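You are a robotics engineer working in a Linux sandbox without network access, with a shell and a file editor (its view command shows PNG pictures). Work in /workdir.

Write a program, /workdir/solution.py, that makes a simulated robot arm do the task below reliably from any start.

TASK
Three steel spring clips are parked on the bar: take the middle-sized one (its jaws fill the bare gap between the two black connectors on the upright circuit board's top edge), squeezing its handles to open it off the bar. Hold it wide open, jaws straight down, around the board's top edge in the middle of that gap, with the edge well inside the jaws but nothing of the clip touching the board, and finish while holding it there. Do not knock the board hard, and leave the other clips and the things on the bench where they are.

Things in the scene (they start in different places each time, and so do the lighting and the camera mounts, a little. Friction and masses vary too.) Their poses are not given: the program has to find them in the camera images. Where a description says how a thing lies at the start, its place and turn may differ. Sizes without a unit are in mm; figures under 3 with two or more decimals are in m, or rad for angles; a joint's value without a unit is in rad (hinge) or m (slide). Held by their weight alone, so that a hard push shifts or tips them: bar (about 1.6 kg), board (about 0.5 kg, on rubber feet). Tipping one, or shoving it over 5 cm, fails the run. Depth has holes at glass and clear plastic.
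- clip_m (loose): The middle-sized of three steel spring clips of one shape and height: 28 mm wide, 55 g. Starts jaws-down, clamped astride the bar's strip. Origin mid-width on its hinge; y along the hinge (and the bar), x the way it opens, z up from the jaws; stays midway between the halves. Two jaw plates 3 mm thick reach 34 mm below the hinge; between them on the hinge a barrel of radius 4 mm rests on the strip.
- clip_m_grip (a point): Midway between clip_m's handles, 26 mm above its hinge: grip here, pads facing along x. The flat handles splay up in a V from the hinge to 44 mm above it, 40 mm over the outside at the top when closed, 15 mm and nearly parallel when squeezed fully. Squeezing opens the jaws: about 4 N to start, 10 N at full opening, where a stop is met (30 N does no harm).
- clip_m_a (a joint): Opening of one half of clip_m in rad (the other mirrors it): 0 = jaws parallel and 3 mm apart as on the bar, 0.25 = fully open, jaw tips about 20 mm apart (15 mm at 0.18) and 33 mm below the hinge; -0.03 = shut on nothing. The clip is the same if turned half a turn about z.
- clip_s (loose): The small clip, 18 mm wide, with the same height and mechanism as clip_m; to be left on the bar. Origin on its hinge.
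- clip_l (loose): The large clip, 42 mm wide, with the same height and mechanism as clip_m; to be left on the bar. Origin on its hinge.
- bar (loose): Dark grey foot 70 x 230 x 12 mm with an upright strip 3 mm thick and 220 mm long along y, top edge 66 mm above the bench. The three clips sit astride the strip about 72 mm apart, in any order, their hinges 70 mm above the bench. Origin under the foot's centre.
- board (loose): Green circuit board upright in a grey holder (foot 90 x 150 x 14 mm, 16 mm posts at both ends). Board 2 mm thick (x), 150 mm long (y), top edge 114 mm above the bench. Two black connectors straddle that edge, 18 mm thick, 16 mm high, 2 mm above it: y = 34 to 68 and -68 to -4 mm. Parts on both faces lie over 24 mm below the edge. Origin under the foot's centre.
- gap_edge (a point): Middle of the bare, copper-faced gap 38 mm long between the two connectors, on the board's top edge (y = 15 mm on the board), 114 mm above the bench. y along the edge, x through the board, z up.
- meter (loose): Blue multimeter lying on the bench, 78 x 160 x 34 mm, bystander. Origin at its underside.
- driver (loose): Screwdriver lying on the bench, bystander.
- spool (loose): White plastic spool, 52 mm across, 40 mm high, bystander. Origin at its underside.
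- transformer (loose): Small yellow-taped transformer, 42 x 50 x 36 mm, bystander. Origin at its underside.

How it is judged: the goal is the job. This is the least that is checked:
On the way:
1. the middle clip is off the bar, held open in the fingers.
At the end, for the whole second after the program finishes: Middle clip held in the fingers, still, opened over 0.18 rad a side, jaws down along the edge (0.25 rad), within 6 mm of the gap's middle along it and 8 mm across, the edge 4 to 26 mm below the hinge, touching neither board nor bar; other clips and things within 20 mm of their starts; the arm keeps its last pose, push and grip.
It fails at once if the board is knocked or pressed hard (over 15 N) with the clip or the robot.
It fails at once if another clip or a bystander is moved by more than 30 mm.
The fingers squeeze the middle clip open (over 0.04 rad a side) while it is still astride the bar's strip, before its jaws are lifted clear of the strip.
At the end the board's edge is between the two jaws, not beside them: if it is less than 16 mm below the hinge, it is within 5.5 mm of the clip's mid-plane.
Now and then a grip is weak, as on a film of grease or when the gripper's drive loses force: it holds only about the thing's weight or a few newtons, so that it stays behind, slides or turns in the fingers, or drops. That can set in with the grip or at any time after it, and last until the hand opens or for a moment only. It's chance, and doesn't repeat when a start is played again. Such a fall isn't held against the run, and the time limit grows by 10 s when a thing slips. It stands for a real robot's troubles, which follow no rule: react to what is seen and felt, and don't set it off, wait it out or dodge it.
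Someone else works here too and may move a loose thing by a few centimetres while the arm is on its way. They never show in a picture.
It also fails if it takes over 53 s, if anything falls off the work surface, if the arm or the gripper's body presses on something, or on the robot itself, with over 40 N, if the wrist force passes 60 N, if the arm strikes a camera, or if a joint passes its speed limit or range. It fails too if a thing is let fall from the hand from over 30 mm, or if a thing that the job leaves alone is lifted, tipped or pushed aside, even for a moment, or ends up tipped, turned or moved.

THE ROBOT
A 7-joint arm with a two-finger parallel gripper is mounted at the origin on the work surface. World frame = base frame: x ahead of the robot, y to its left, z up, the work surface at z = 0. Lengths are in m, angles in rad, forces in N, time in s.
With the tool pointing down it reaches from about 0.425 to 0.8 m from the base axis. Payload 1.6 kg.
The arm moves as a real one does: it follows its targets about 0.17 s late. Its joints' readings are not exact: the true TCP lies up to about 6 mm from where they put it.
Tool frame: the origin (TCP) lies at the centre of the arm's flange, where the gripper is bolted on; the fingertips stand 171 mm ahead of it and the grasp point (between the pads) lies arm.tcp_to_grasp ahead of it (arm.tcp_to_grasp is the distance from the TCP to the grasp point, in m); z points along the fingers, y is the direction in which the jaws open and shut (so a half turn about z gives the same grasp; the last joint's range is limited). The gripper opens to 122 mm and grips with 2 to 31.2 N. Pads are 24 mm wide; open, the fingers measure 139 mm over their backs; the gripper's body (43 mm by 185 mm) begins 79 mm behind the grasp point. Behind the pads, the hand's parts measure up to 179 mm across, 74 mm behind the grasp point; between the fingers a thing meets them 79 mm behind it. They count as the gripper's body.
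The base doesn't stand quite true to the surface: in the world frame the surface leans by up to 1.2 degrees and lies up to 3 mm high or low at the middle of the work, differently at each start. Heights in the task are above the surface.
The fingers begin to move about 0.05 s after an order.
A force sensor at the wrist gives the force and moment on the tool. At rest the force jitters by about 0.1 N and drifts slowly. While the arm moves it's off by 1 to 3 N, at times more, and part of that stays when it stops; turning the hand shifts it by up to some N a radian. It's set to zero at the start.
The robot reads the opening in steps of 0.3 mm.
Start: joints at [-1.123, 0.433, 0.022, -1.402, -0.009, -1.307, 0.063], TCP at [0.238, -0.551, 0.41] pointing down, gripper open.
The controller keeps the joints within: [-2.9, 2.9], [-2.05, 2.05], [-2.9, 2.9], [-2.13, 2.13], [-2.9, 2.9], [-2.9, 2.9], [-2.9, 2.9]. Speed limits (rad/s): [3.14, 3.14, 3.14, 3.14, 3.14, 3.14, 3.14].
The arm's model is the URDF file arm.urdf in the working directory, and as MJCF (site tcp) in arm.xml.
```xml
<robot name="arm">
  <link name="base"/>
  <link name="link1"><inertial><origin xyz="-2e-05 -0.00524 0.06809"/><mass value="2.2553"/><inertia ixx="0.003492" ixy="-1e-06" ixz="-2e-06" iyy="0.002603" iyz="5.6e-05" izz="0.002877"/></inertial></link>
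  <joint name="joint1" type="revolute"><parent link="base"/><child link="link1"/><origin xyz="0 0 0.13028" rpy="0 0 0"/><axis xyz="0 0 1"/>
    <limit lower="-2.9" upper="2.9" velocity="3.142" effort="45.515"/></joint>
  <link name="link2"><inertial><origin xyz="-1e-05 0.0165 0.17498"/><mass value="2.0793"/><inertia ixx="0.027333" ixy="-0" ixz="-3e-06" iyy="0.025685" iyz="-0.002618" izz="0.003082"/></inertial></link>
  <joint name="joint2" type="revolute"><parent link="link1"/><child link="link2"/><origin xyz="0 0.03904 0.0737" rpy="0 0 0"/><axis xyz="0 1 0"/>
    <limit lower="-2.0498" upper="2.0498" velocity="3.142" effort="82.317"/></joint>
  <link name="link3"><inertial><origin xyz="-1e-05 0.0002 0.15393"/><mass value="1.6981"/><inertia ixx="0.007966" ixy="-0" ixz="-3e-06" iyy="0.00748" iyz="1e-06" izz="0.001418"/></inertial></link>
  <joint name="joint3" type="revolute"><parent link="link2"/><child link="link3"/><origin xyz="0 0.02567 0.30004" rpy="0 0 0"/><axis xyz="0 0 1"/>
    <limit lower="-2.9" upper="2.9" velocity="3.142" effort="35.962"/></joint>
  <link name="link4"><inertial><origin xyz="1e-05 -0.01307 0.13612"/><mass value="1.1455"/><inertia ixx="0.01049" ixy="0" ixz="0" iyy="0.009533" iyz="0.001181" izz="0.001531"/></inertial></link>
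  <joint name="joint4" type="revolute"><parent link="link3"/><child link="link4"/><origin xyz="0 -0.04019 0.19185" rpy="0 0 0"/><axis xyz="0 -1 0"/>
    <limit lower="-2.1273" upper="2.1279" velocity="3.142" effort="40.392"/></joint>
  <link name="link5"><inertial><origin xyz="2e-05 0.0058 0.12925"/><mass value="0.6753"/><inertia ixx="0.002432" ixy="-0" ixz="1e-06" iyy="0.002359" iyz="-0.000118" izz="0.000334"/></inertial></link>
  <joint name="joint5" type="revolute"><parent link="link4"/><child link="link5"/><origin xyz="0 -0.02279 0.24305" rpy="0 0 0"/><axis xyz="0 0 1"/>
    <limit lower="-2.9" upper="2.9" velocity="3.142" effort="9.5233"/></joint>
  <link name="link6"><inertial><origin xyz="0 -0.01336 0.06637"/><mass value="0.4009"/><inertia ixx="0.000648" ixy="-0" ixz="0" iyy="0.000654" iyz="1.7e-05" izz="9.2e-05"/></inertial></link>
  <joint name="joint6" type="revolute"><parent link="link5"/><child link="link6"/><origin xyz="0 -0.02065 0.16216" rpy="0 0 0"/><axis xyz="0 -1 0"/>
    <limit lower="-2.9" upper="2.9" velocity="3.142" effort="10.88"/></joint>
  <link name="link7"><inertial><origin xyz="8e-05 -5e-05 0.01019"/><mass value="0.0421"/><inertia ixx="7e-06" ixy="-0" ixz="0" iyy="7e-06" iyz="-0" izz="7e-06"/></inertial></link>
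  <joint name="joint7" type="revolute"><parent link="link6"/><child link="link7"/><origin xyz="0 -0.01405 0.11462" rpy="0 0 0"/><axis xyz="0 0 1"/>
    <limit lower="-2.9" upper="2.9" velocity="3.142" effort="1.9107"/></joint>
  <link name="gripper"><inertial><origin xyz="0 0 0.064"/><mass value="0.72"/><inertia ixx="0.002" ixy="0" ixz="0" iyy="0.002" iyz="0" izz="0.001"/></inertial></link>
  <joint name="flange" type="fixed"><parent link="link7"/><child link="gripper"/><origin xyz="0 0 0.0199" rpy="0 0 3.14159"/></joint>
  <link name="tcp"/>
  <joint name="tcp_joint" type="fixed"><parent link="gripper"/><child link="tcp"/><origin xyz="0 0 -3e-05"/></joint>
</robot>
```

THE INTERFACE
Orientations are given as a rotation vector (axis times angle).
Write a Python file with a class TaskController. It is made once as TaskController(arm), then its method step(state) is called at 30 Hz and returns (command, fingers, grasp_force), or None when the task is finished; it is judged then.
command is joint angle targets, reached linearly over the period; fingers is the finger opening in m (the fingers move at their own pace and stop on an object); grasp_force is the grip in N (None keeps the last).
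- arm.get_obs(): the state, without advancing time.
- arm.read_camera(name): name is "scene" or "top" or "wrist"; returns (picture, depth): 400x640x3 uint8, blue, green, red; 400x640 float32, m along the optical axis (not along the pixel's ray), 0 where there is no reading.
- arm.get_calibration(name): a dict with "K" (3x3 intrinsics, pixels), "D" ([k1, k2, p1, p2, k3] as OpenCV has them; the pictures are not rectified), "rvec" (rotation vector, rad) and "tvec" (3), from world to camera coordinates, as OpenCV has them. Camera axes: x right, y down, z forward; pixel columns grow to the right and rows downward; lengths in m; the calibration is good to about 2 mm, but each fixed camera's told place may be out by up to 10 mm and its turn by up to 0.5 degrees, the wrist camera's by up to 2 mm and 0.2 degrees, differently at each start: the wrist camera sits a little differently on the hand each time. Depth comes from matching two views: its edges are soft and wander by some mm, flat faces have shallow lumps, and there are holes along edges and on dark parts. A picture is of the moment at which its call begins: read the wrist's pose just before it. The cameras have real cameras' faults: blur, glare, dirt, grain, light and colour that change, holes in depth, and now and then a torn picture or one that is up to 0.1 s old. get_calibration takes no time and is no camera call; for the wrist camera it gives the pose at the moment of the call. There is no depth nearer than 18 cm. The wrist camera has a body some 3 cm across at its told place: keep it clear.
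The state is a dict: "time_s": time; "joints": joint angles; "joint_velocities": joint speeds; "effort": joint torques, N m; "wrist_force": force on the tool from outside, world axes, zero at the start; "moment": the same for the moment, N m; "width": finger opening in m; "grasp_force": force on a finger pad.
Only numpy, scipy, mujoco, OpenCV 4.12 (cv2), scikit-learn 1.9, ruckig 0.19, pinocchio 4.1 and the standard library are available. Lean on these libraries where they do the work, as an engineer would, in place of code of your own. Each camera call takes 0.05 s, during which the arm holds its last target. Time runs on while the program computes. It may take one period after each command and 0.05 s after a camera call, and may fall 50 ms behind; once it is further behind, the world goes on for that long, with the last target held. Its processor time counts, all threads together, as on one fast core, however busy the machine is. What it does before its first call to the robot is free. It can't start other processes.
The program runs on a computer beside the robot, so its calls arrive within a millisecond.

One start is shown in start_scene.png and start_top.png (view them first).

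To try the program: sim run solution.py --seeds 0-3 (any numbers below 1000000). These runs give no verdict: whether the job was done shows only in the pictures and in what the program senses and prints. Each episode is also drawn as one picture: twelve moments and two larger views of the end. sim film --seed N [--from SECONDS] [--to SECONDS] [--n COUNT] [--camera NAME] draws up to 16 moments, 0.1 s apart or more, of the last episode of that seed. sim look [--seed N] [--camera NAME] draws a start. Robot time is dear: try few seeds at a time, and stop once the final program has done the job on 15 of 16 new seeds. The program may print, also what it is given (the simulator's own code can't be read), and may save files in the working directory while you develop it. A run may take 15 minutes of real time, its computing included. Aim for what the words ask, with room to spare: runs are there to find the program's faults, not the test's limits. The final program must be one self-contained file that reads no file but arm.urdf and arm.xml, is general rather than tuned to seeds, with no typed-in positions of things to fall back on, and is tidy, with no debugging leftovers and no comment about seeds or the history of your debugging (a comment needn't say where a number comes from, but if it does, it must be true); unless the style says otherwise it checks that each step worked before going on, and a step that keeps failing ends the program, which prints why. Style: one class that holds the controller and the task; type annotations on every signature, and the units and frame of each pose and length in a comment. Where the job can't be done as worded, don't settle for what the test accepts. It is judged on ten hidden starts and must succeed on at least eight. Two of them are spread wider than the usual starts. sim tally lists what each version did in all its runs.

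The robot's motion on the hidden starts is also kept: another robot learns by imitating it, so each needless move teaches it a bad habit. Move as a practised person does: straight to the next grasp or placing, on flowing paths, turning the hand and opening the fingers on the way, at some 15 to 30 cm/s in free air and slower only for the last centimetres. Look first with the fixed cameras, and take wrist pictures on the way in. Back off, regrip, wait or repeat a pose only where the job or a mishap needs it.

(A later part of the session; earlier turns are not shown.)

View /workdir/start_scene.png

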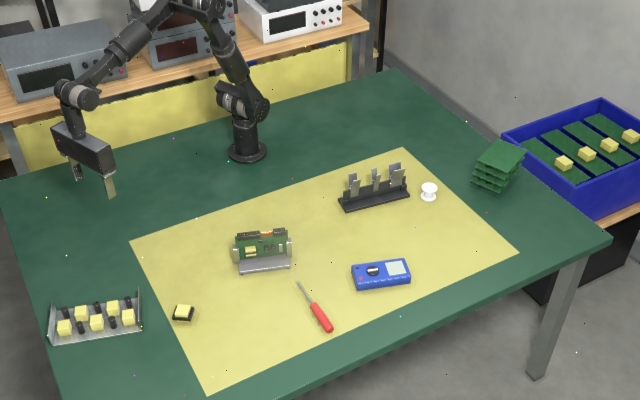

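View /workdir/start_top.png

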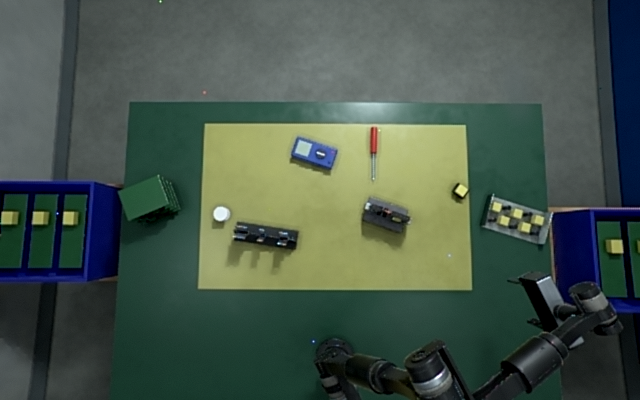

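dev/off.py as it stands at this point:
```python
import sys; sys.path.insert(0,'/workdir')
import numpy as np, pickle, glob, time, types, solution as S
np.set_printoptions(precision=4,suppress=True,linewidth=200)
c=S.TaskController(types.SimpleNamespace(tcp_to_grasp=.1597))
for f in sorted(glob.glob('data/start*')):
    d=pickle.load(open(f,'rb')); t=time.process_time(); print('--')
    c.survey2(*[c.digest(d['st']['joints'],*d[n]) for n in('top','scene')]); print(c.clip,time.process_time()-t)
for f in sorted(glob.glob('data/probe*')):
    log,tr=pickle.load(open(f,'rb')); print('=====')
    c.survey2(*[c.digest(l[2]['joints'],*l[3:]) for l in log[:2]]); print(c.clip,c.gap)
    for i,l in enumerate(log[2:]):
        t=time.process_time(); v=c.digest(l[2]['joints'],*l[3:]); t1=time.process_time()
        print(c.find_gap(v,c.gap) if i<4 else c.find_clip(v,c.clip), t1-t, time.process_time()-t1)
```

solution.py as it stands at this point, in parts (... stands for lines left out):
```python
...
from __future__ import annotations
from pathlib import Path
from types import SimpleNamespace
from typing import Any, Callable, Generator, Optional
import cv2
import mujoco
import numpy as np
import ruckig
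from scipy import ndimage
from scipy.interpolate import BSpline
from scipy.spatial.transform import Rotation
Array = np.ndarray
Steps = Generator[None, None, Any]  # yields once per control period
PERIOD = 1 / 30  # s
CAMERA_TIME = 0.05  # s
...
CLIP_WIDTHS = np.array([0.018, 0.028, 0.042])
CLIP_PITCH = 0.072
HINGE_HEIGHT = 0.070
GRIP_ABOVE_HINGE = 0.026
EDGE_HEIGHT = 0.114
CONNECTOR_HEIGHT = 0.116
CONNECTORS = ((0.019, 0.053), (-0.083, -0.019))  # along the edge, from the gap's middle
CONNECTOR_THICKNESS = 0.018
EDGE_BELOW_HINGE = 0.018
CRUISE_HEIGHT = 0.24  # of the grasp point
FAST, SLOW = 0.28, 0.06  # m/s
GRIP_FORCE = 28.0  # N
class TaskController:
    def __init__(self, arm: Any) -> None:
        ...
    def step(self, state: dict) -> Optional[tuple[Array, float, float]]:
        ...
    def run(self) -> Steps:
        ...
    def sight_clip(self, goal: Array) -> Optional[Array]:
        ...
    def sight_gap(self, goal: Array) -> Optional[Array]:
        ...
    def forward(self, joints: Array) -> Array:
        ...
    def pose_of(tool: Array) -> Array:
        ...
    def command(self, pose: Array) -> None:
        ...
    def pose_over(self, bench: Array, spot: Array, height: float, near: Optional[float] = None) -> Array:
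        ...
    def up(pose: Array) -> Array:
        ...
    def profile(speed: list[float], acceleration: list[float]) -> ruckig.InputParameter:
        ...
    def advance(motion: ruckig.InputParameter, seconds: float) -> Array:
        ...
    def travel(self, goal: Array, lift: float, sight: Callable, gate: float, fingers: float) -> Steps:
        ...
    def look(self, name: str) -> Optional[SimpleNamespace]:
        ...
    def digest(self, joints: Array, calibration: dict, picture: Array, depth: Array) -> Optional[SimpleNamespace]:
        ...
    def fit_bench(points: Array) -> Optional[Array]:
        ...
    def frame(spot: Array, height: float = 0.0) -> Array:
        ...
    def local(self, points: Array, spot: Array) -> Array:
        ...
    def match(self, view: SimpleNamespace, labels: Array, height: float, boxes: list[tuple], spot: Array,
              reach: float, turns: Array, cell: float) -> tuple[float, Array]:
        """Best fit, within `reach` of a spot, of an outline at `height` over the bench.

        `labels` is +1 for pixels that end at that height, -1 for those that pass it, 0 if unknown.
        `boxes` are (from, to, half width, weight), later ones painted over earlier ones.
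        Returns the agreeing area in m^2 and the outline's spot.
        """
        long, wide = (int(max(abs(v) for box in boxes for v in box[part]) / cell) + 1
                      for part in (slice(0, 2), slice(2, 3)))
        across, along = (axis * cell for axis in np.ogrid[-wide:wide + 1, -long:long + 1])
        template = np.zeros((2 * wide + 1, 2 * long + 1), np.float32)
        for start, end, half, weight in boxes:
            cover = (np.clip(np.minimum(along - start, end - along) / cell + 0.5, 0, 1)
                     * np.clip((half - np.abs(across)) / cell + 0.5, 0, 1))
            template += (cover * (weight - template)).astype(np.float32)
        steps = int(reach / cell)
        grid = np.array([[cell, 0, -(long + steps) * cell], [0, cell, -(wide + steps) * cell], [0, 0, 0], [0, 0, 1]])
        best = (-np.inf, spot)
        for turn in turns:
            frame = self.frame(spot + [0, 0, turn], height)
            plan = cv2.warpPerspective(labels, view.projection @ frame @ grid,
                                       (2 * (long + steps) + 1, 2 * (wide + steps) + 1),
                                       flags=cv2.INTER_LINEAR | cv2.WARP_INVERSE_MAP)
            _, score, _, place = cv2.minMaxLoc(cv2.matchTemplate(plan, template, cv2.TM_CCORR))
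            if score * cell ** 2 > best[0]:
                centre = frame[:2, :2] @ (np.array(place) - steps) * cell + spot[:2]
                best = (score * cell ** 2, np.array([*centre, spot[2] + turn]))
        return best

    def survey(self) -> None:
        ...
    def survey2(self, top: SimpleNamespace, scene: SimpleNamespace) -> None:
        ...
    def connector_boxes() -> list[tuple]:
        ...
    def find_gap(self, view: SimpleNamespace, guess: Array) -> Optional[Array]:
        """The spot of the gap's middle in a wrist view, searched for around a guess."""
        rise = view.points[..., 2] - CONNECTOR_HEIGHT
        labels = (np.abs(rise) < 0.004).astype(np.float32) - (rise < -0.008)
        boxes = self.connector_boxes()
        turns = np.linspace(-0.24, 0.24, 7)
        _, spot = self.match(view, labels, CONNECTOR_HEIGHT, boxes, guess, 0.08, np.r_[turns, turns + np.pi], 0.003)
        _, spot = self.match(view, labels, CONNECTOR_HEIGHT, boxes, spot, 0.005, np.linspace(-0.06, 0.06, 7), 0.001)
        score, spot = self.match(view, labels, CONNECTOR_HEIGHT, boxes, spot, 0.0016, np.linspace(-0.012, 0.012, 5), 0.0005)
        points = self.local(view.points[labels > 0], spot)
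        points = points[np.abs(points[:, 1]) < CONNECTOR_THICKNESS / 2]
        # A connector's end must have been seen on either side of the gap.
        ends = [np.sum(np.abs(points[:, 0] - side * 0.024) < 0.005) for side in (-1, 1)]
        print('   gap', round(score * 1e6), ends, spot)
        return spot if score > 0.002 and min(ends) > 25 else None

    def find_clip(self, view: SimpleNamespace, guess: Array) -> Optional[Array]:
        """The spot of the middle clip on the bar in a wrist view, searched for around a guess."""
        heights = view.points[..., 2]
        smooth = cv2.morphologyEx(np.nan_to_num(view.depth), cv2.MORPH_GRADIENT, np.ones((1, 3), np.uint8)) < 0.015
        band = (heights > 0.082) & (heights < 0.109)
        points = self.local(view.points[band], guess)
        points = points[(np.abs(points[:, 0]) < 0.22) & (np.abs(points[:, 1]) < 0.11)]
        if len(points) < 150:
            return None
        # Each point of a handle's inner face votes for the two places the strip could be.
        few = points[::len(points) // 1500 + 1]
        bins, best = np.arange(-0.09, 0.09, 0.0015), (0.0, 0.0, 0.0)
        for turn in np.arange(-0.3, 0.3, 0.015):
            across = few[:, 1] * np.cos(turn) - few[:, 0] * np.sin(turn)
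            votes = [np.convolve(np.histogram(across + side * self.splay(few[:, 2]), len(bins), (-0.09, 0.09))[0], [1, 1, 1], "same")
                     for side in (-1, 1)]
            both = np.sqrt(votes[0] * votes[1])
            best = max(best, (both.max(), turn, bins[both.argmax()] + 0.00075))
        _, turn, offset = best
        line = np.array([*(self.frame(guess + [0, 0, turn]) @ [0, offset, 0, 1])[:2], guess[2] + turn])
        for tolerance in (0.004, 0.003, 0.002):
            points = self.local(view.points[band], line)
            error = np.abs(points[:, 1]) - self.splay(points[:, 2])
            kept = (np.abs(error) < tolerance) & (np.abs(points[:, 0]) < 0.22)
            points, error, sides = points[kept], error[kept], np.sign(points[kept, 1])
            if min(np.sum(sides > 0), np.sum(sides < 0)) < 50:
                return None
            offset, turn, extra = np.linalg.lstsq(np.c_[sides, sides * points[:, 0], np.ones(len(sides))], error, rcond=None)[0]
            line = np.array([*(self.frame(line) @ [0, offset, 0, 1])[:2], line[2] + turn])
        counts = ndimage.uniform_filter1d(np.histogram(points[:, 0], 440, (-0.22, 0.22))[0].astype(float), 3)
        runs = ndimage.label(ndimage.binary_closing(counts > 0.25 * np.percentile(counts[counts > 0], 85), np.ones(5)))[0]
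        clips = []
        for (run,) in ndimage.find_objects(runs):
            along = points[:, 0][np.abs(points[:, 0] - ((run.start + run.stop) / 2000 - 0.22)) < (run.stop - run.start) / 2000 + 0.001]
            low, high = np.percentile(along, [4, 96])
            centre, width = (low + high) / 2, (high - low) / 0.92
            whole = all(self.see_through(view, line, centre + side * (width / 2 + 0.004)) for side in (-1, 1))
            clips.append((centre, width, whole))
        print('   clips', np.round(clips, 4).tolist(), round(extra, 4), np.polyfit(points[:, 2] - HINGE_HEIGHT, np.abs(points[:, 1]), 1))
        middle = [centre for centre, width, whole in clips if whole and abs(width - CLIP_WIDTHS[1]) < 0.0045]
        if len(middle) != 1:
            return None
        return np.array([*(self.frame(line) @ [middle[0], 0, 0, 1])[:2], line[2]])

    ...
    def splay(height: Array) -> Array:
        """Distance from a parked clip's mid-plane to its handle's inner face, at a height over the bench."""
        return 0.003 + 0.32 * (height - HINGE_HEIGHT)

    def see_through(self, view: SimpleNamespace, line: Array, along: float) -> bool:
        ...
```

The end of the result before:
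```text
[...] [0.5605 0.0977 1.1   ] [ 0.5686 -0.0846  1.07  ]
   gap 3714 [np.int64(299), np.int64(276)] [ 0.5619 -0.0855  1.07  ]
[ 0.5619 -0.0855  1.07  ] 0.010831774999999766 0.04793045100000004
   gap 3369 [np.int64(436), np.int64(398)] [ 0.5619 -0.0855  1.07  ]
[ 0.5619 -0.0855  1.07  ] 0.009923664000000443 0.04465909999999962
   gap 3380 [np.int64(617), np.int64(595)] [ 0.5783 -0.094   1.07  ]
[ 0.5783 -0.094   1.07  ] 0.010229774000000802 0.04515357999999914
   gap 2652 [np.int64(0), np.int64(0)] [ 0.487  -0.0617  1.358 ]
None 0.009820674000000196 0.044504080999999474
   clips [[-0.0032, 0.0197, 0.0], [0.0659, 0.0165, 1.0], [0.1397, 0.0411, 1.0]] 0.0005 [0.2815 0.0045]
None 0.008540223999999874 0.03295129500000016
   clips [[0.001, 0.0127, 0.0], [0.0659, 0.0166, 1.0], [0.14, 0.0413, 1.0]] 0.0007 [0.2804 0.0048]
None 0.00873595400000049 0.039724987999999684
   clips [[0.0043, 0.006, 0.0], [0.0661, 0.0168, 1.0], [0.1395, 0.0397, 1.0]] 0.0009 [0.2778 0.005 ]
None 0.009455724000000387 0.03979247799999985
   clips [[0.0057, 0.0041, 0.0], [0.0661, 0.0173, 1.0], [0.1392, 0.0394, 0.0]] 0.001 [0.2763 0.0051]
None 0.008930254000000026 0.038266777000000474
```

```bash
cd /workdir; python3 - <<'E'
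s=open('solution.py').read()
s=s.replace("""        steps = int(reach / cell)
""","""        template = np.dstack([template, -np.maximum(template, 0)])
        steps = int(reach / cell)
""")
s=s.replace("""            _, score, _, place""","""            plan = np.dstack([np.maximum(plan, 0), np.maximum(-plan, 0)])
            _, score, _, place""")
s=s.replace("score > 0.002 and","score > 0.0005 and").replace("0.003 + 0.32 * (height","0.0047 + 0.28 * (height")
s=s.replace("""        smooth = cv2.morphologyEx(np.nan_to_num(view.depth), cv2.MORPH_GRADIENT, np.ones((1, 3), np.uint8)) < 0.015
""","")
s=s.replace("/ 0.92","/ 0.92 + 0.001")
open('solution.py','w').write(s)
E
python3 dev/off.py | grep -v clips | tail -32
cat > dev/rec_tail.py <<'E'

import pickle, time
np.set_printoptions(precision=4,suppress=True,linewidth=200)
_Base = TaskController
class TaskController(_Base):
    def __init__(s, arm):
        super().__init__(arm); s._log=[]; s._tr=[]
        rc=arm.read_camera
        class P:
            tcp_to_grasp=arm.tcp_to_grasp
            def get_obs(_): return arm.get_obs()
            def get_calibration(_,n): return arm.get_calibration(n)
            def read_camera(_,n):
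                st=arm.get_obs(); c=arm.get_calibration(n); r=arm.read_camera(n); s._log.append(('',n,st,c)+tuple(r)); return r
        s.arm=P()
    def step(s, st):
        r=super().step(st)
        s._tr.append((st,s.joints.copy(),s.pose.copy(),s.fingers))
        if r is None:
            name='/workdir/data/run_%d.pkl'%(time.time_ns()//1000000%10**8); print(name)
            pickle.dump((s._log,s._tr),open(name,'wb'))
        return r
E
cat > dev/go.sh <<'E'
cd /workdir; cat solution.py dev/rec_tail.py $2 > rec.py; sim run rec.py --seeds $1
E
bash dev/go.sh 0,2
```

```text
[0.5427 0.254  1.04  ] [ 0.5724 -0.1814  1.79  ]
   gap 1540 [np.int64(288), np.int64(275)] [ 0.5669 -0.1867  1.81  ]
[ 0.5669 -0.1867  1.81  ] 0.008620683999999379 0.11372881000000046
   gap 1499 [np.int64(395), np.int64(422)] [ 0.5669 -0.1867  1.816 ]
[ 0.5669 -0.1867  1.816 ] 0.010599803999999935 0.11705708299999973
   gap 1545 [np.int64(624), np.int64(580)] [ 0.5669 -0.1867  1.816 ]
[ 0.5669 -0.1867  1.816 ] 0.010274094000000566 0.11866567299999975
   gap 614 [np.int64(556), np.int64(0)] [ 0.5673 -0.1908  4.9516]
None 0.009789665000000447 0.11832988200000027
None 0.009957804999999986 0.03471584500000002
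None 0.009957624999999304 0.03611868600000001
None 0.011154576000000027 0.03775052599999995
None 0.011664153999999982 0.03887650800000042
=====
1916 [0.5939 0.1633 1.1   ]
1959 [ 0.565  -0.0909  1.07  ]
[51 16 57]
[ 85  41 162]
[(0.0007473153686523437, array([ 0.5722, -0.0777,  1.07  ])), (0.00042731463623046874, array([ 0.5599, -0.096 ,  4.2116]))]
[0.5612 0.0992 1.1   ] [ 0.5722 -0.0777  1.07  ]
   gap 1558 [np.int64(289), np.int64(278)] [ 0.5619 -0.0851  1.076 ]
[ 0.5619 -0.0851  1.076 ] 0.010744403000000347 0.12318382399999983
   gap 1578 [np.int64(426), np.int64(418)] [ 0.5621 -0.0847  1.07  ]
[ 0.5621 -0.0847  1.07  ] 0.010649664999999864 0.10941380899999942
   gap 1632 [np.int64(620), np.int64(588)] [ 0.5781 -0.094   1.07  ]
[ 0.5781 -0.094   1.07  ] 0.009741614000000176 0.11010203900000004
   gap 546 [np.int64(99), np.int64(0)] [ 0.5685 -0.1215  4.2776]
None 0.009904603999999928 0.11213629900000033
None 0.009460353999999782 0.03963245700000062
None 0.0099561640000001 0.039941457999999486
None 0.010139265000000286 0.03968815599999953
None 0.010229874000000194 0.03995653800000021
seed 0: stopped at 18.61 s: the program stopped with an error, or used up its computing time (18.61 s, 0.06 s of it while the program computed)
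  peaks (forces smoothed over 0.04 s; joint_speed as a share of its limit): {'wrist_N': 17.07, 'joint_speed': 0.35}
  printed:
    Traceback (most recent call last):
      File "/workdir/rec.py", line 439, in step
        pickle.dump((s._log,s._tr),open(name,'wb'))
        ~~~~~~~~~~~^^^^^^^^^^^^^^^^^^^^^^^^^^^^^^^^
    OSError: [Errno 27] File too large
    1771 [0.5062 0.1919 1.04  ]
    1991 [ 0.5752 -0.1941  1.79  ]
    [67 19 45]
    [169  20  52]
    [(0.0008628185424804688, array([ 0.5724, -0.1814,  1.79  ])), (0.00042559182739257813, array([ 0.5768, -0.2009,  4.9316]))]
       clips [[-0.1493, 0.0425, 0.0], [-0.0816, 0.0176, 0.0]] 0.0003 [0.2771 0.005 ]
    2.98 left 0.298 None False
       clips [[-0.1486, 0.0423, 0.0], [-0.0815, 0.0182, 0.0], [-0.0044, 0.0268, 0.0]] 0.0003 [0.2831 0.0049]
    3.16 left 0.246 None False
       clips [[-0.1483, 0.0427, 1.0], [-0.081, 0.0182, 1.0], [-0.004, 0.0269, 0.0]] 0.0001 [0.2729 0.005 ]
    3.34 left 0.195 None False
       clips [[-0.1478, 0.0415, 1.0], [-0.0806, 0.0185, 1.0], [-0.0033, 0.0274, 1.0]] 0.0001 [0.2835 0.0047]
    3.52 left 0.147 [ 0.5383  0.2518  0.1018 -2.1123  0.0089 -0.0015] False
       clips [[-0.1377, 0.0292, 0.0], [-0.077, 0.0181, 1.0], [0.0001, 0.0283, 1.0]] 0.0002 [0.2721 0.0051]
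    3.71 left 0.113 [ 0.5386  0.2518  0.1018 -2.1147  0.0083 -0.0014] False
       clips [[-0.1254, 0.0056, 0.0], [-0.077, 0.0181, 1.0], [0.0, 0.0282, 1.0]] 0.0 [0.2769 0.0048]
    3.89 left 0.089 [ 0.5384  0.2519  0.1018 -2.114   0.0082 -0.0016] True
       clips [[-0.0769, 0.0181, 1.0], [0.0003, 0.0284, 1.0]] 0.0001 [0.2734 0.005 ]
    4.08 left 0.069 [ 0.5384  0.2523  0.1018 -2.1145  0.0084 -0.0014] True
       clips [[-0.0773, 0.0179, 1.0], [-0.0004, 0.0285, 1.0]] 0.0001 [0.2768 0.0048]
    4.26 left 0.056 [ 0.5381  0.252   0.1019 -2.1127  0.0084 -0.0014] True
       clips [[-0.0766, 0.0179, 1.0], [0.0004, 0.0283, 1.0]] 0.0 [0.2826 0.0047]
    4.44 left 0.044 [ 0.5383  0.2523  0.0988 -2.1114  0.0088 -0.002 ] True
       gap 0 [np.int64(0), np.int64(0)] [ 0.6444 -0.2002  5.0196]
    8.24 left 0.296 None False
       gap 0 [np.int64(0), np.int64(0)] [ 0.5993 -0.1998  1.638 ]
    8.43 left 0.245 None False
       gap 0 [np.int64(0), np.int64(0)] [ 0.5743 -0.1926  1.582 ]
    8.61 left 0.193 None False
       gap 552 [np.int64(0), np.int64(499)] [ 0.5672 -0.1857  1.824 ]
    8.79 left 0.145 None False
       gap 892 [np.int64(507), np.int64(417)] [ 0.5668 -0.1863  1.81  ]
    8.97 left 0.112 [ 0.5668 -0.1879  0.159  -1.3316  0.0106  0.    ] False
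       gap 1445 [np.int64(425), np.int64(385)] [ 0.5668 -0.1863  1.81  ]
    9.16 left 0.083 [ 0.5668 -0.1879  0.159  -1.3316  0.0108  0.0001] False
       gap 1170 [np.int64(406), np.int64(371)] [ 0.567  -0.1867  1.816 ]
    9.34 left 0.063 [ 0.567  -0.1884  0.1589 -1.3256  0.0107  0.0002] False
       gap 1066 [np.int64(416), np.int64(0)] [ 0.5663 -0.1864  1.816 ]
    9.53 left 0.051 None False
       gap 1067 [np.int64(454), np.int64(0)] [ 0.5668 -0.1863  1.81  ]
    9.71 left 0.041 None False
       gap 1059 [np.int64(484), np.int64(0)] [ 0.5668 -0.1863  1.81  ]
    9.89 left 0.040 None False
       gap 1068 [np.int64(489), np.int64(0)] [ 0.5663 -0.1864  1.816 ]
    10.07 left 0.040 None False
       gap 1075 [np.int64(492), np.int64(0)] [ 0.5663 -0.1864  1.816 ]
    10.26 left 0.040 None False
       gap 1063 [np.int64(497), np.int64(0)] [ 0.5668 -0.1863  1.81  ]
    10.44 left 0.040 None False
       gap 1064 [np.int64(485), np.int64(0)] [ 0.5668 -0.1863  1.81  ]
    10.62 left 0.040 None False
       gap 1056 [np.int64(478), np.int64(0)] [ 0.5668 -0.1863  1.81  ]
    10.81 left 0.040 None False
       gap 1056 [np.int64(499), np.int64(0)] [ 0.5668 -0.1863  1.81  ]
    10.99 left 0.040 None False
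       gap 1067 [np.int64(476), np.int64(0)] [ 0.5663 -0.1864  1.816 ]
    11.18 left 0.040 None False
       gap 1053 [np.int64(490), np.int64(0)] [ 0.5668 -0.1863  1.81  ]
    11.36 left 0.040 None False
       gap 1049 [np.int64(475), np.int64(0)] [ 0.5668 -0.1863  1.81  ]
    11.54 left 0.040 None False
       gap 1062 [np.int64(488), np.int64(0)] [ 0.5668 -0.1863  1.81  ]
    11.72 left 0.040 None False
       gap 1055 [np.int64(480), np.int64(0)] [ 0.5668 -0.1863  1.81  ]
    11.91 left 0.040 None False
       gap 1047 [np.int64(474), np.int64(0)] [ 0.5668 -0.1863  1.81  ]
    12.09 left 0.040 None False
       gap 1058 [np.int64(495), np.int64(0)] [ 0.5668 -0.1863  1.81  ]
    12.28 left 0.040 None False
       gap 1055 [np.int64(474), np.int64(0)] [ 0.5668 -0.1863  1.81  ]
    12.46 left 0.040 None False
       gap 1047 [np.int64(461), np.int64(0)] [ 0.5668 -0.1863  1.81  ]
    12.64 left 0.040 None False
       gap 1032 [np.int64(482), np.int64(0)] [ 0.5668 -0.1863  1.81  ]
    12.82 left 0.040 None False
       gap 1046 [np.int64(476), np.int64(0)] [ 0.5668 -0.1863  1.81  ]
    13.01 left 0.040 None False
       gap 1053 [np.int64(484), np.int64(0)] [ 0.5668 -0.1863  1.81  ]
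    13.19 left 0.040 None False
       gap 1050 [np.int64(479), np.int64(0)] [ 0.5668 -0.1863  1.81  ]
    13.38 left 0.040 None False
       gap 1044 [np.int64(484), np.int64(0)] [ 0.5668 -0.1863  1.81  ]
    13.56 left 0.040 None False
       gap 1055 [np.int64(489), np.int64(0)] [ 0.5668 -0.1863  1.81  ]
    13.74 left 0.040 None False
       gap 1044 [np.int64(480), np.int64(0)] [ 0.5668 -0.1863  1.81  ]
    13.93 left 0.040 None False
       gap 1044 [np.int64(480), np.int64(0)] [ 0.5668 -0.1863  1.81  ]
    14.11 left 0.040 None False
       gap 1056 [np.int64(487), np.int64(0)] [ 0.5668 -0.1863  1.81  ]
    14.29 left 0.040 None False
       gap 1059 [np.int64(484), np.int64(0)] [ 0.5668 -0.1863  1.81  ]
    14.47 left 0.040 None False
       gap 1048 [np.int64(479), np.int64(0)] [ 0.5668 -0.1863  1.81  ]
    14.66 left 0.040 None False
       gap 1052 [np.int64(483), np.int64(0)] [ 0.5668 -0.1863  1.81  ]
    14.84 left 0.040 None False
       gap 1051 [np.int64(482), np.int64(0)] [ 0.5668 -0.1863  1.81  ]
    15.03 left 0.040 None False
       gap 1053 [np.int64(479), np.int64(0)] [ 0.5668 -0.1863  1.81  ]
    15.21 left 0.040 None False
       gap 1052 [np.int64(483), np.int64(0)] [ 0.5668 -0.1863  1.81  ]
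    15.39 left 0.040 None False
       gap 1052 [np.int64(473), np.int64(0)] [ 0.5668 -0.1863  1.81  ]
    15.57 left 0.040 None False
       gap 1053 [np.int64(482), np.int64(0)] [ 0.5668 -0.1863  1.81  ]
    15.76 left 0.040 None False
       gap 1052 [np.int64(477), np.int64(0)] [ 0.5668 -0.1863  1.81  ]
    15.94 left 0.040 None False
       gap 1023 [np.int64(480), np.int64(0)] [ 0.5668 -0.1863  1.81  ]
    16.12 left 0.040 None False
       gap 1044 [np.int64(486), np.int64(0)] [ 0.5668 -0.1863  1.81  ]
    16.31 left 0.040 None False
       gap 1066 [np.int64(491), np.int64(0)] [ 0.5668 -0.1863  1.81  ]
    16.49 left 0.040 None False
       gap 1047 [np.int64(479), np.int64(0)] [ 0.5668 -0.1863  1.81  ]
    16.68 left 0.040 None False
       gap 1045 [np.int64(460), np.int64(0)] [ 0.5668 -0.1863  1.81  ]
    16.86 left 0.040 None False
       gap 1055 [np.int64(481), np.int64(0)] [ 0.5668 -0.1863  1.81  ]
    17.04 left 0.040 None False
       gap 1055 [np.int64(481), np.int64(0)] [ 0.5668 -0.1863  1.81  ]
    17.23 left 0.040 None False
       gap 1051 [np.int64(481), np.int64(0)] [ 0.5668 -0.1863  1.81  ]
    17.41 left 0.040 None False
       gap 1049 [np.int64(482), np.int64(0)] [ 0.5668 -0.1863  1.81  ]
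    17.59 left 0.040 None False
       gap 1055 [np.int64(475), np.int64(0)] [ 0.5668 -0.1863  1.81  ]
    17.77 left 0.040 None False
       gap 1050 [np.int64(477), np.int64(0)] [ 0.5668 -0.1863  1.81  ]
    17.96 left 0.040 None False
       gap 1054 [np.int64(474), np.int64(0)] [ 0.5668 -0.1863  1.81  ]
    18.14 left 0.040 None False
       gap 1054 [np.int64(481), np.int64(0)] [ 0.5668 -0.1863  1.81  ]
    18.32 left 0.040 None False
       gap 1057 [np.int64(493), np.int64(0)] [ 0.5668 -0.1863  1.81  ]
    18.51 left 0.040 None False
    Giving up: not seen
    /workdir/data/run_16213996.pkl
seed 2: stopped at 18.17 s: the program stopped with an error, or used up its computing time (18.17 s, 0.05 s of it while the program computed)
  peaks (forces smoothed over 0.04 s; joint_speed as a share of its limit): {'wrist_N': 17.28, 'joint_speed': 0.32}; upsets: ['board was moved 19 mm at 8.2 s']
  printed:
    Traceback (most recent call last):
      File "/workdir/rec.py", line 439, in step
        pickle.dump((s._log,s._tr),open(name,'wb'))
        ~~~~~~~~~~~^^^^^^^^^^^^^^^^^^^^^^^^^^^^^^^^
    OSError: [Errno 27] File too large
    1916 [0.5939 0.1633 1.1   ]
    1959 [ 0.565  -0.0909  1.07  ]
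    [51 16 57]
    [ 85  41 162]
    [(0.0007473153686523437, array([ 0.5722, -0.0777,  1.07  ])), (0.00042731463623046874, array([ 0.5599, -0.096 ,  4.2116]))]
    2.50 left 0.296 None False
       clips [[-0.011, 0.0264, 0.0]] 0.0001 [0.2617 0.0053]
    2.68 left 0.245 None False
       clips [[-0.0103, 0.0272, 1.0], [0.0624, 0.0166, 0.0]] 0.0004 [0.2811 0.0051]
    2.87 left 0.193 [ 0.5506  0.0916  0.0965 -2.0306  0.0141 -0.0006] False
       clips [[0.0003, 0.0276, 1.0], [0.0736, 0.0171, 0.0], [0.1321, 0.0098, 0.0]] 0.0004 [0.276  0.0052]
    3.05 left 0.145 [ 0.5506  0.092   0.0965 -2.0289  0.0135 -0.0003] False
       clips [[0.0004, 0.0276, 1.0], [0.0734, 0.0183, 1.0], [0.1457, 0.0377, 0.0]] 0.0003 [0.2851 0.0048]
    3.23 left 0.113 [ 0.5505  0.0925  0.0965 -2.0323  0.0135 -0.0005] False
       clips [[0.0005, 0.0286, 1.0], [0.073, 0.0179, 0.0], [0.1451, 0.0374, 0.0]] 0.0003 [0.2795 0.005 ]
    3.42 left 0.086 [ 0.5508  0.0929  0.0966 -2.0305  0.0135 -0.0005] True
       clips [[-0.0002, 0.0278, 1.0], [0.0723, 0.0172, 0.0], [0.1335, 0.0144, 0.0]] 0.0003 [0.271  0.0052]
    3.60 left 0.068 [ 0.5507  0.0928  0.0966 -2.0325  0.0134 -0.0005] True
       clips [[-0.0, 0.0281, 1.0], [0.0729, 0.0185, 0.0]] 0.0002 [0.2873 0.0047]
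    3.78 left 0.055 [ 0.5507  0.0927  0.0966 -2.0335  0.0136 -0.0007] True
       clips [[-0.0003, 0.0281, 1.0], [0.0725, 0.0175, 0.0]] 0.0002 [0.2758 0.005 ]
    3.97 left 0.043 [ 0.5505  0.0925  0.0966 -2.0317  0.0133 -0.0006] True
       gap 0 [np.int64(0), np.int64(0)] [ 0.4917 -0.0679  0.856 ]
    6.80 left 0.292 None False
       gap 108 [np.int64(0), np.int64(0)] [ 0.5607 -0.0826  1.078 ]
    6.98 left 0.241 None False
       gap 322 [np.int64(0), np.int64(243)] [ 0.5587 -0.074   0.882 ]
    7.17 left 0.189 None False
       gap 546 [np.int64(75), np.int64(0)] [ 0.556  -0.1141  4.3576]
    7.35 left 0.143 None False
       gap 1096 [np.int64(511), np.int64(432)] [ 0.5612 -0.0842  1.07  ]
    7.53 left 0.111 [ 0.5613 -0.0863  0.1562 -2.0716  0.0134  0.0002] False
       gap 1559 [np.int64(447), np.int64(384)] [ 0.5614 -0.0849  1.07  ]
    7.72 left 0.083 [ 0.5614 -0.087   0.1562 -2.0716  0.0136  0.0001] False
       gap 1135 [np.int64(429), np.int64(226)] [ 0.5614 -0.0849  1.076 ]
    7.90 left 0.063 [ 0.5615 -0.087   0.1561 -2.0656  0.0136  0.0004] False
       gap 1050 [np.int64(397), np.int64(0)] [ 0.5628 -0.0845  1.062 ]
    8.08 left 0.048 None False
       gap 1073 [np.int64(467), np.int64(0)] [ 0.5784 -0.0935  1.07  ]
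    8.27 left 0.040 None False
       gap 1078 [np.int64(504), np.int64(0)] [ 0.5784 -0.0935  1.07  ]
    8.45 left 0.040 None False
       gap 1081 [np.int64(507), np.int64(0)] [ 0.5784 -0.0935  1.07  ]
    8.63 left 0.040 None False
       gap 1074 [np.int64(501), np.int64(0)] [ 0.5784 -0.0935  1.068 ]
    8.82 left 0.040 None False
       gap 1081 [np.int64(502), np.int64(0)] [ 0.5788 -0.0937  1.064 ]
    9.00 left 0.040 None False
       gap 1084 [np.int64(499), np.int64(0)] [ 0.5784 -0.0935  1.07  ]
    9.18 left 0.040 None False
       gap 1087 [np.int64(513), np.int64(0)] [ 0.5784 -0.0935  1.07  ]
    9.37 left 0.040 None False
       gap 1080 [np.int64(498), np.int64(0)] [ 0.5784 -0.0935  1.07  ]
    9.55 left 0.040 None False
       gap 1069 [np.int64(496), np.int64(0)] [ 0.5784 -0.0935  1.07  ]
    9.73 left 0.040 None False
       gap 1076 [np.int64(485), np.int64(0)] [ 0.5784 -0.0935  1.07  ]
    9.92 left 0.040 None False
       gap 1073 [np.int64(499), np.int64(0)] [ 0.5788 -0.0938  1.062 ]
    10.10 left 0.040 None False
       gap 1078 [np.int64(494), np.int64(0)] [ 0.5784 -0.0935  1.07  ]
    10.28 left 0.040 None False
       gap 1082 [np.int64(499), np.int64(0)] [ 0.5784 -0.0935  1.068 ]
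    10.47 left 0.040 None False
       gap 1082 [np.int64(501), np.int64(0)] [ 0.5784 -0.0935  1.07  ]
    10.65 left 0.040 None False
       gap 1081 [np.int64(493), np.int64(0)] [ 0.5784 -0.0935  1.07  ]
    10.83 left 0.040 None False
       gap 1065 [np.int64(457), np.int64(0)] [ 0.5784 -0.0935  1.07  ]
    11.02 left 0.040 None False
       gap 1079 [np.int64(492), np.int64(0)] [ 0.5788 -0.0937  1.064 ]
    11.20 left 0.040 None False
       gap 1083 [np.int64(490), np.int64(0)] [ 0.5784 -0.0935  1.07  ]
    11.38 left 0.040 None False
       gap 1083 [np.int64(500), np.int64(0)] [ 0.5784 -0.0935  1.07  ]
    11.57 left 0.040 None False
       gap 1074 [np.int64(484), np.int64(0)] [ 0.5788 -0.0937  1.064 ]
    11.75 left 0.040 None False
       gap 1082 [np.int64(495), np.int64(0)] [ 0.5784 -0.0935  1.07  ]
    11.93 left 0.040 None False
       gap 1082 [np.int64(500), np.int64(0)] [ 0.5784 -0.0935  1.07  ]
    12.12 left 0.040 None False
       gap 1071 [np.int64(486), np.int64(0)] [ 0.5791 -0.0933  1.062 ]
    12.30 left 0.040 None False
       gap 1079 [np.int64(498), np.int64(0)] [ 0.5784 -0.0935  1.07  ]
    12.48 left 0.040 None False
       gap 1081 [np.int64(503), np.int64(0)] [ 0.5784 -0.0935  1.07  ]
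    12.67 left 0.040 None False
       gap 1076 [np.int64(493), np.int64(0)] [ 0.5784 -0.0935  1.07  ]
    12.85 left 0.040 None False
       gap 1080 [np.int64(496), np.int64(0)] [ 0.5784 -0.0935  1.07  ]
    13.03 left 0.040 None False
       gap 1076 [np.int64(490), np.int64(0)] [ 0.5788 -0.0938  1.062 ]
    13.22 left 0.040 None False
       gap 1073 [np.int64(498), np.int64(0)] [ 0.5784 -0.0935  1.07  ]
    13.40 left 0.040 None False
       gap 1075 [np.int64(496), np.int64(0)] [ 0.5784 -0.0935  1.07  ]
    13.58 left 0.040 None False
       gap 1080 [np.int64(489), np.int64(0)] [ 0.5784 -0.0935  1.07  ]
    13.77 left 0.040 None False
       gap 1072 [np.int64(490), np.int64(0)] [ 0.5788 -0.0937  1.064 ]
    13.95 left 0.040 None False
       gap 1078 [np.int64(500), np.int64(0)] [ 0.5784 -0.0935  1.07  ]
    14.13 left 0.040 None False
       gap 1080 [np.int64(502), np.int64(0)] [ 0.5788 -0.0937  1.064 ]
    14.32 left 0.040 None False
       gap 1077 [np.int64(496), np.int64(0)] [ 0.5788 -0.0938  1.062 ]
    14.50 left 0.040 None False
       gap 1080 [np.int64(491), np.int64(0)] [ 0.5784 -0.0935  1.07  ]
    14.68 left 0.040 None False
       gap 1081 [np.int64(494), np.int64(0)] [ 0.5784 -0.0935  1.068 ]
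    14.87 left 0.040 None False
       gap 1056 [np.int64(494), np.int64(0)] [ 0.5784 -0.0935  1.068 ]
    15.05 left 0.040 None False
       gap 1077 [np.int64(484), np.int64(0)] [ 0.5784 -0.0935  1.07  ]
    15.23 left 0.040 None False
       gap 1081 [np.int64(496), np.int64(0)] [ 0.5784 -0.0935  1.07  ]
    15.42 left 0.040 None False
       gap 1072 [np.int64(482), np.int64(0)] [ 0.5784 -0.0935  1.07  ]
    15.60 left 0.040 None False
       gap 1074 [np.int64(502), np.int64(0)] [ 0.5788 -0.0938  1.062 ]
    15.78 left 0.040 None False
       gap 1069 [np.int64(494), np.int64(0)] [ 0.5784 -0.0935  1.068 ]
    15.97 left 0.040 None False
       gap 1077 [np.int64(487), np.int64(0)] [ 0.5784 -0.0935  1.07  ]
    16.15 left 0.040 None False
       gap 1077 [np.int64(494), np.int64(0)] [ 0.5788 -0.0937  1.064 ]
    16.33 left 0.040 None False
       gap 1079 [np.int64(494), np.int64(0)] [ 0.5784 -0.0935  1.07  ]
    16.52 left 0.040 None False
       gap 1083 [np.int64(496), np.int64(0)] [ 0.5784 -0.0935  1.07  ]
    16.70 left 0.040 None False
       gap 1075 [np.int64(491), np.int64(0)] [ 0.5784 -0.0935  1.07  ]
    16.88 left 0.040 None False
       gap 1075 [np.int64(490), np.int64(0)] [ 0.5784 -0.0935  1.07  ]
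    17.07 left 0.040 None False
       gap 1074 [np.int64(489), np.int64(0)] [ 0.5784 -0.0935  1.07  ]
    17.25 left 0.040 None False
       gap 1075 [np.int64(495), np.int64(0)] [ 0.5784 -0.0935  1.07  ]
    17.43 left 0.040 None False
       gap 1087 [np.int64(501), np.int64(0)] [ 0.5784 -0.0935  1.07  ]
    17.62 left 0.040 None False
       gap 1080 [np.int64(504), np.int64(0)] [ 0.5788 -0.0938  1.062 ]
    17.80 left 0.040 None False
       gap 1077 [np.int64(490), np.int64(0)] [ 0.5784 -0.0935  1.07  ]
    17.98 left 0.040 None False
       gap 1077 [np.int64(501), np.int64(0)] [ 0.5784 -0.0935  1.07  ]
    18.17 left 0.040 None False
    Giving up: not seen
    /workdir/data/run_16225690.pkl
seed 0 drawn, picture: /workdir/pics/film_10_0.png
seed 2 drawn, picture: /workdir/pics/film_10_2.png
2 run
```

View /workdir/pics/film_10_2.png

```bash
cd /workdir; ls -la data | grep run; rm data/run_*; df -h . | tail -1; sim film --seed 2 --from 4.2 --to 8.6 --n 16 --camera wrist
```

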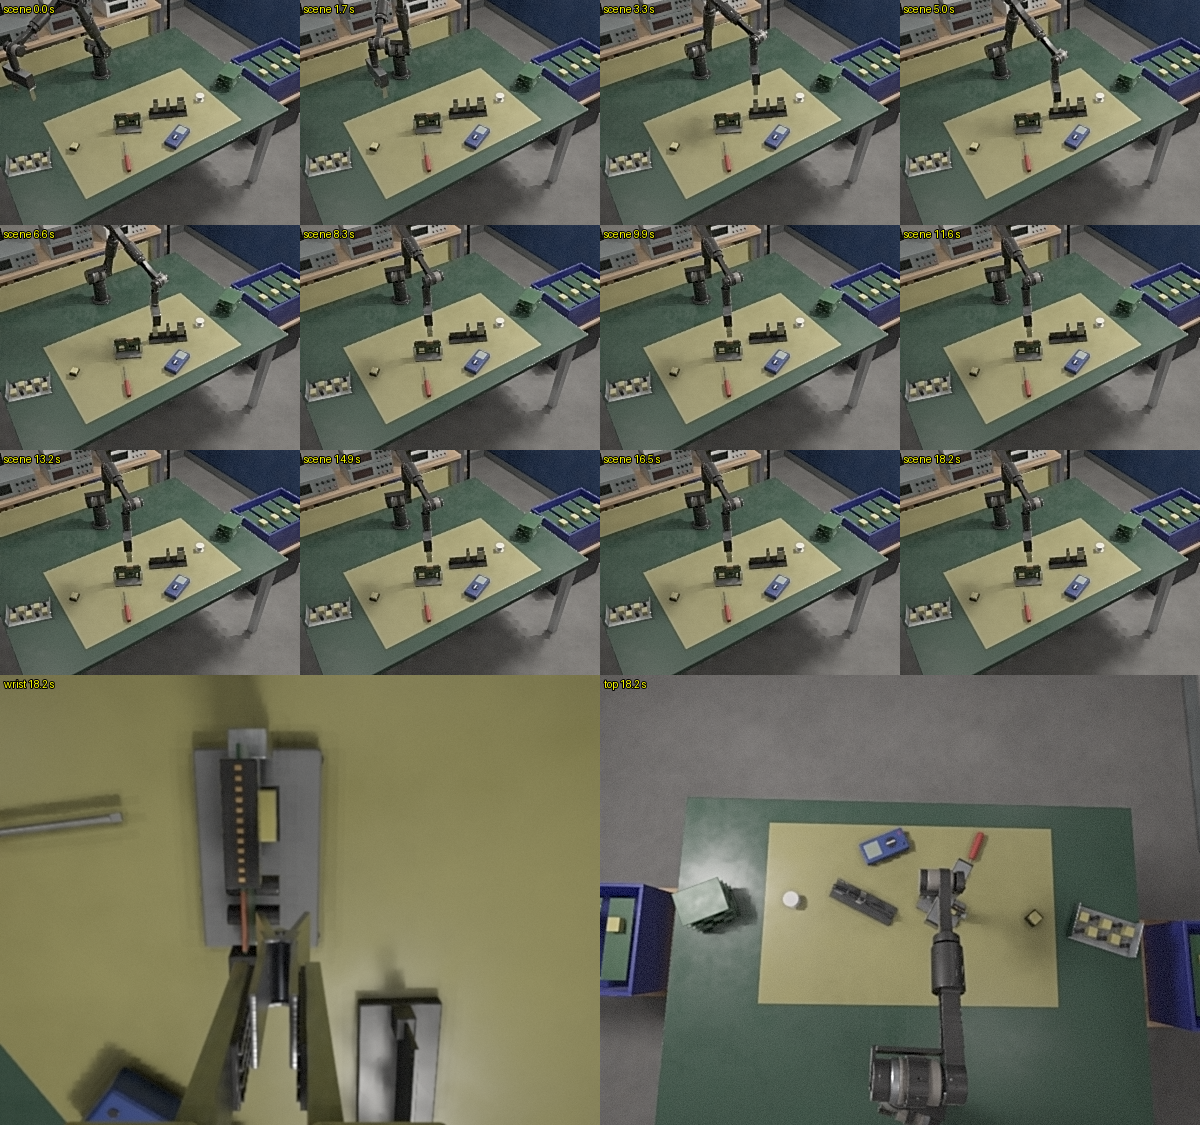

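```text
-rw-r--r-- 1 agent agent 67108864 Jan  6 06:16 run_16213996.pkl
-rw-r--r-- 1 agent agent 67108864 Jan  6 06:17 run_16225690.pkl
/dev/vda        252G  1.9G   80G   3% /
picture: /workdir/pics/part_0_2.png
```

View /workdir/pics/part_0_2.png

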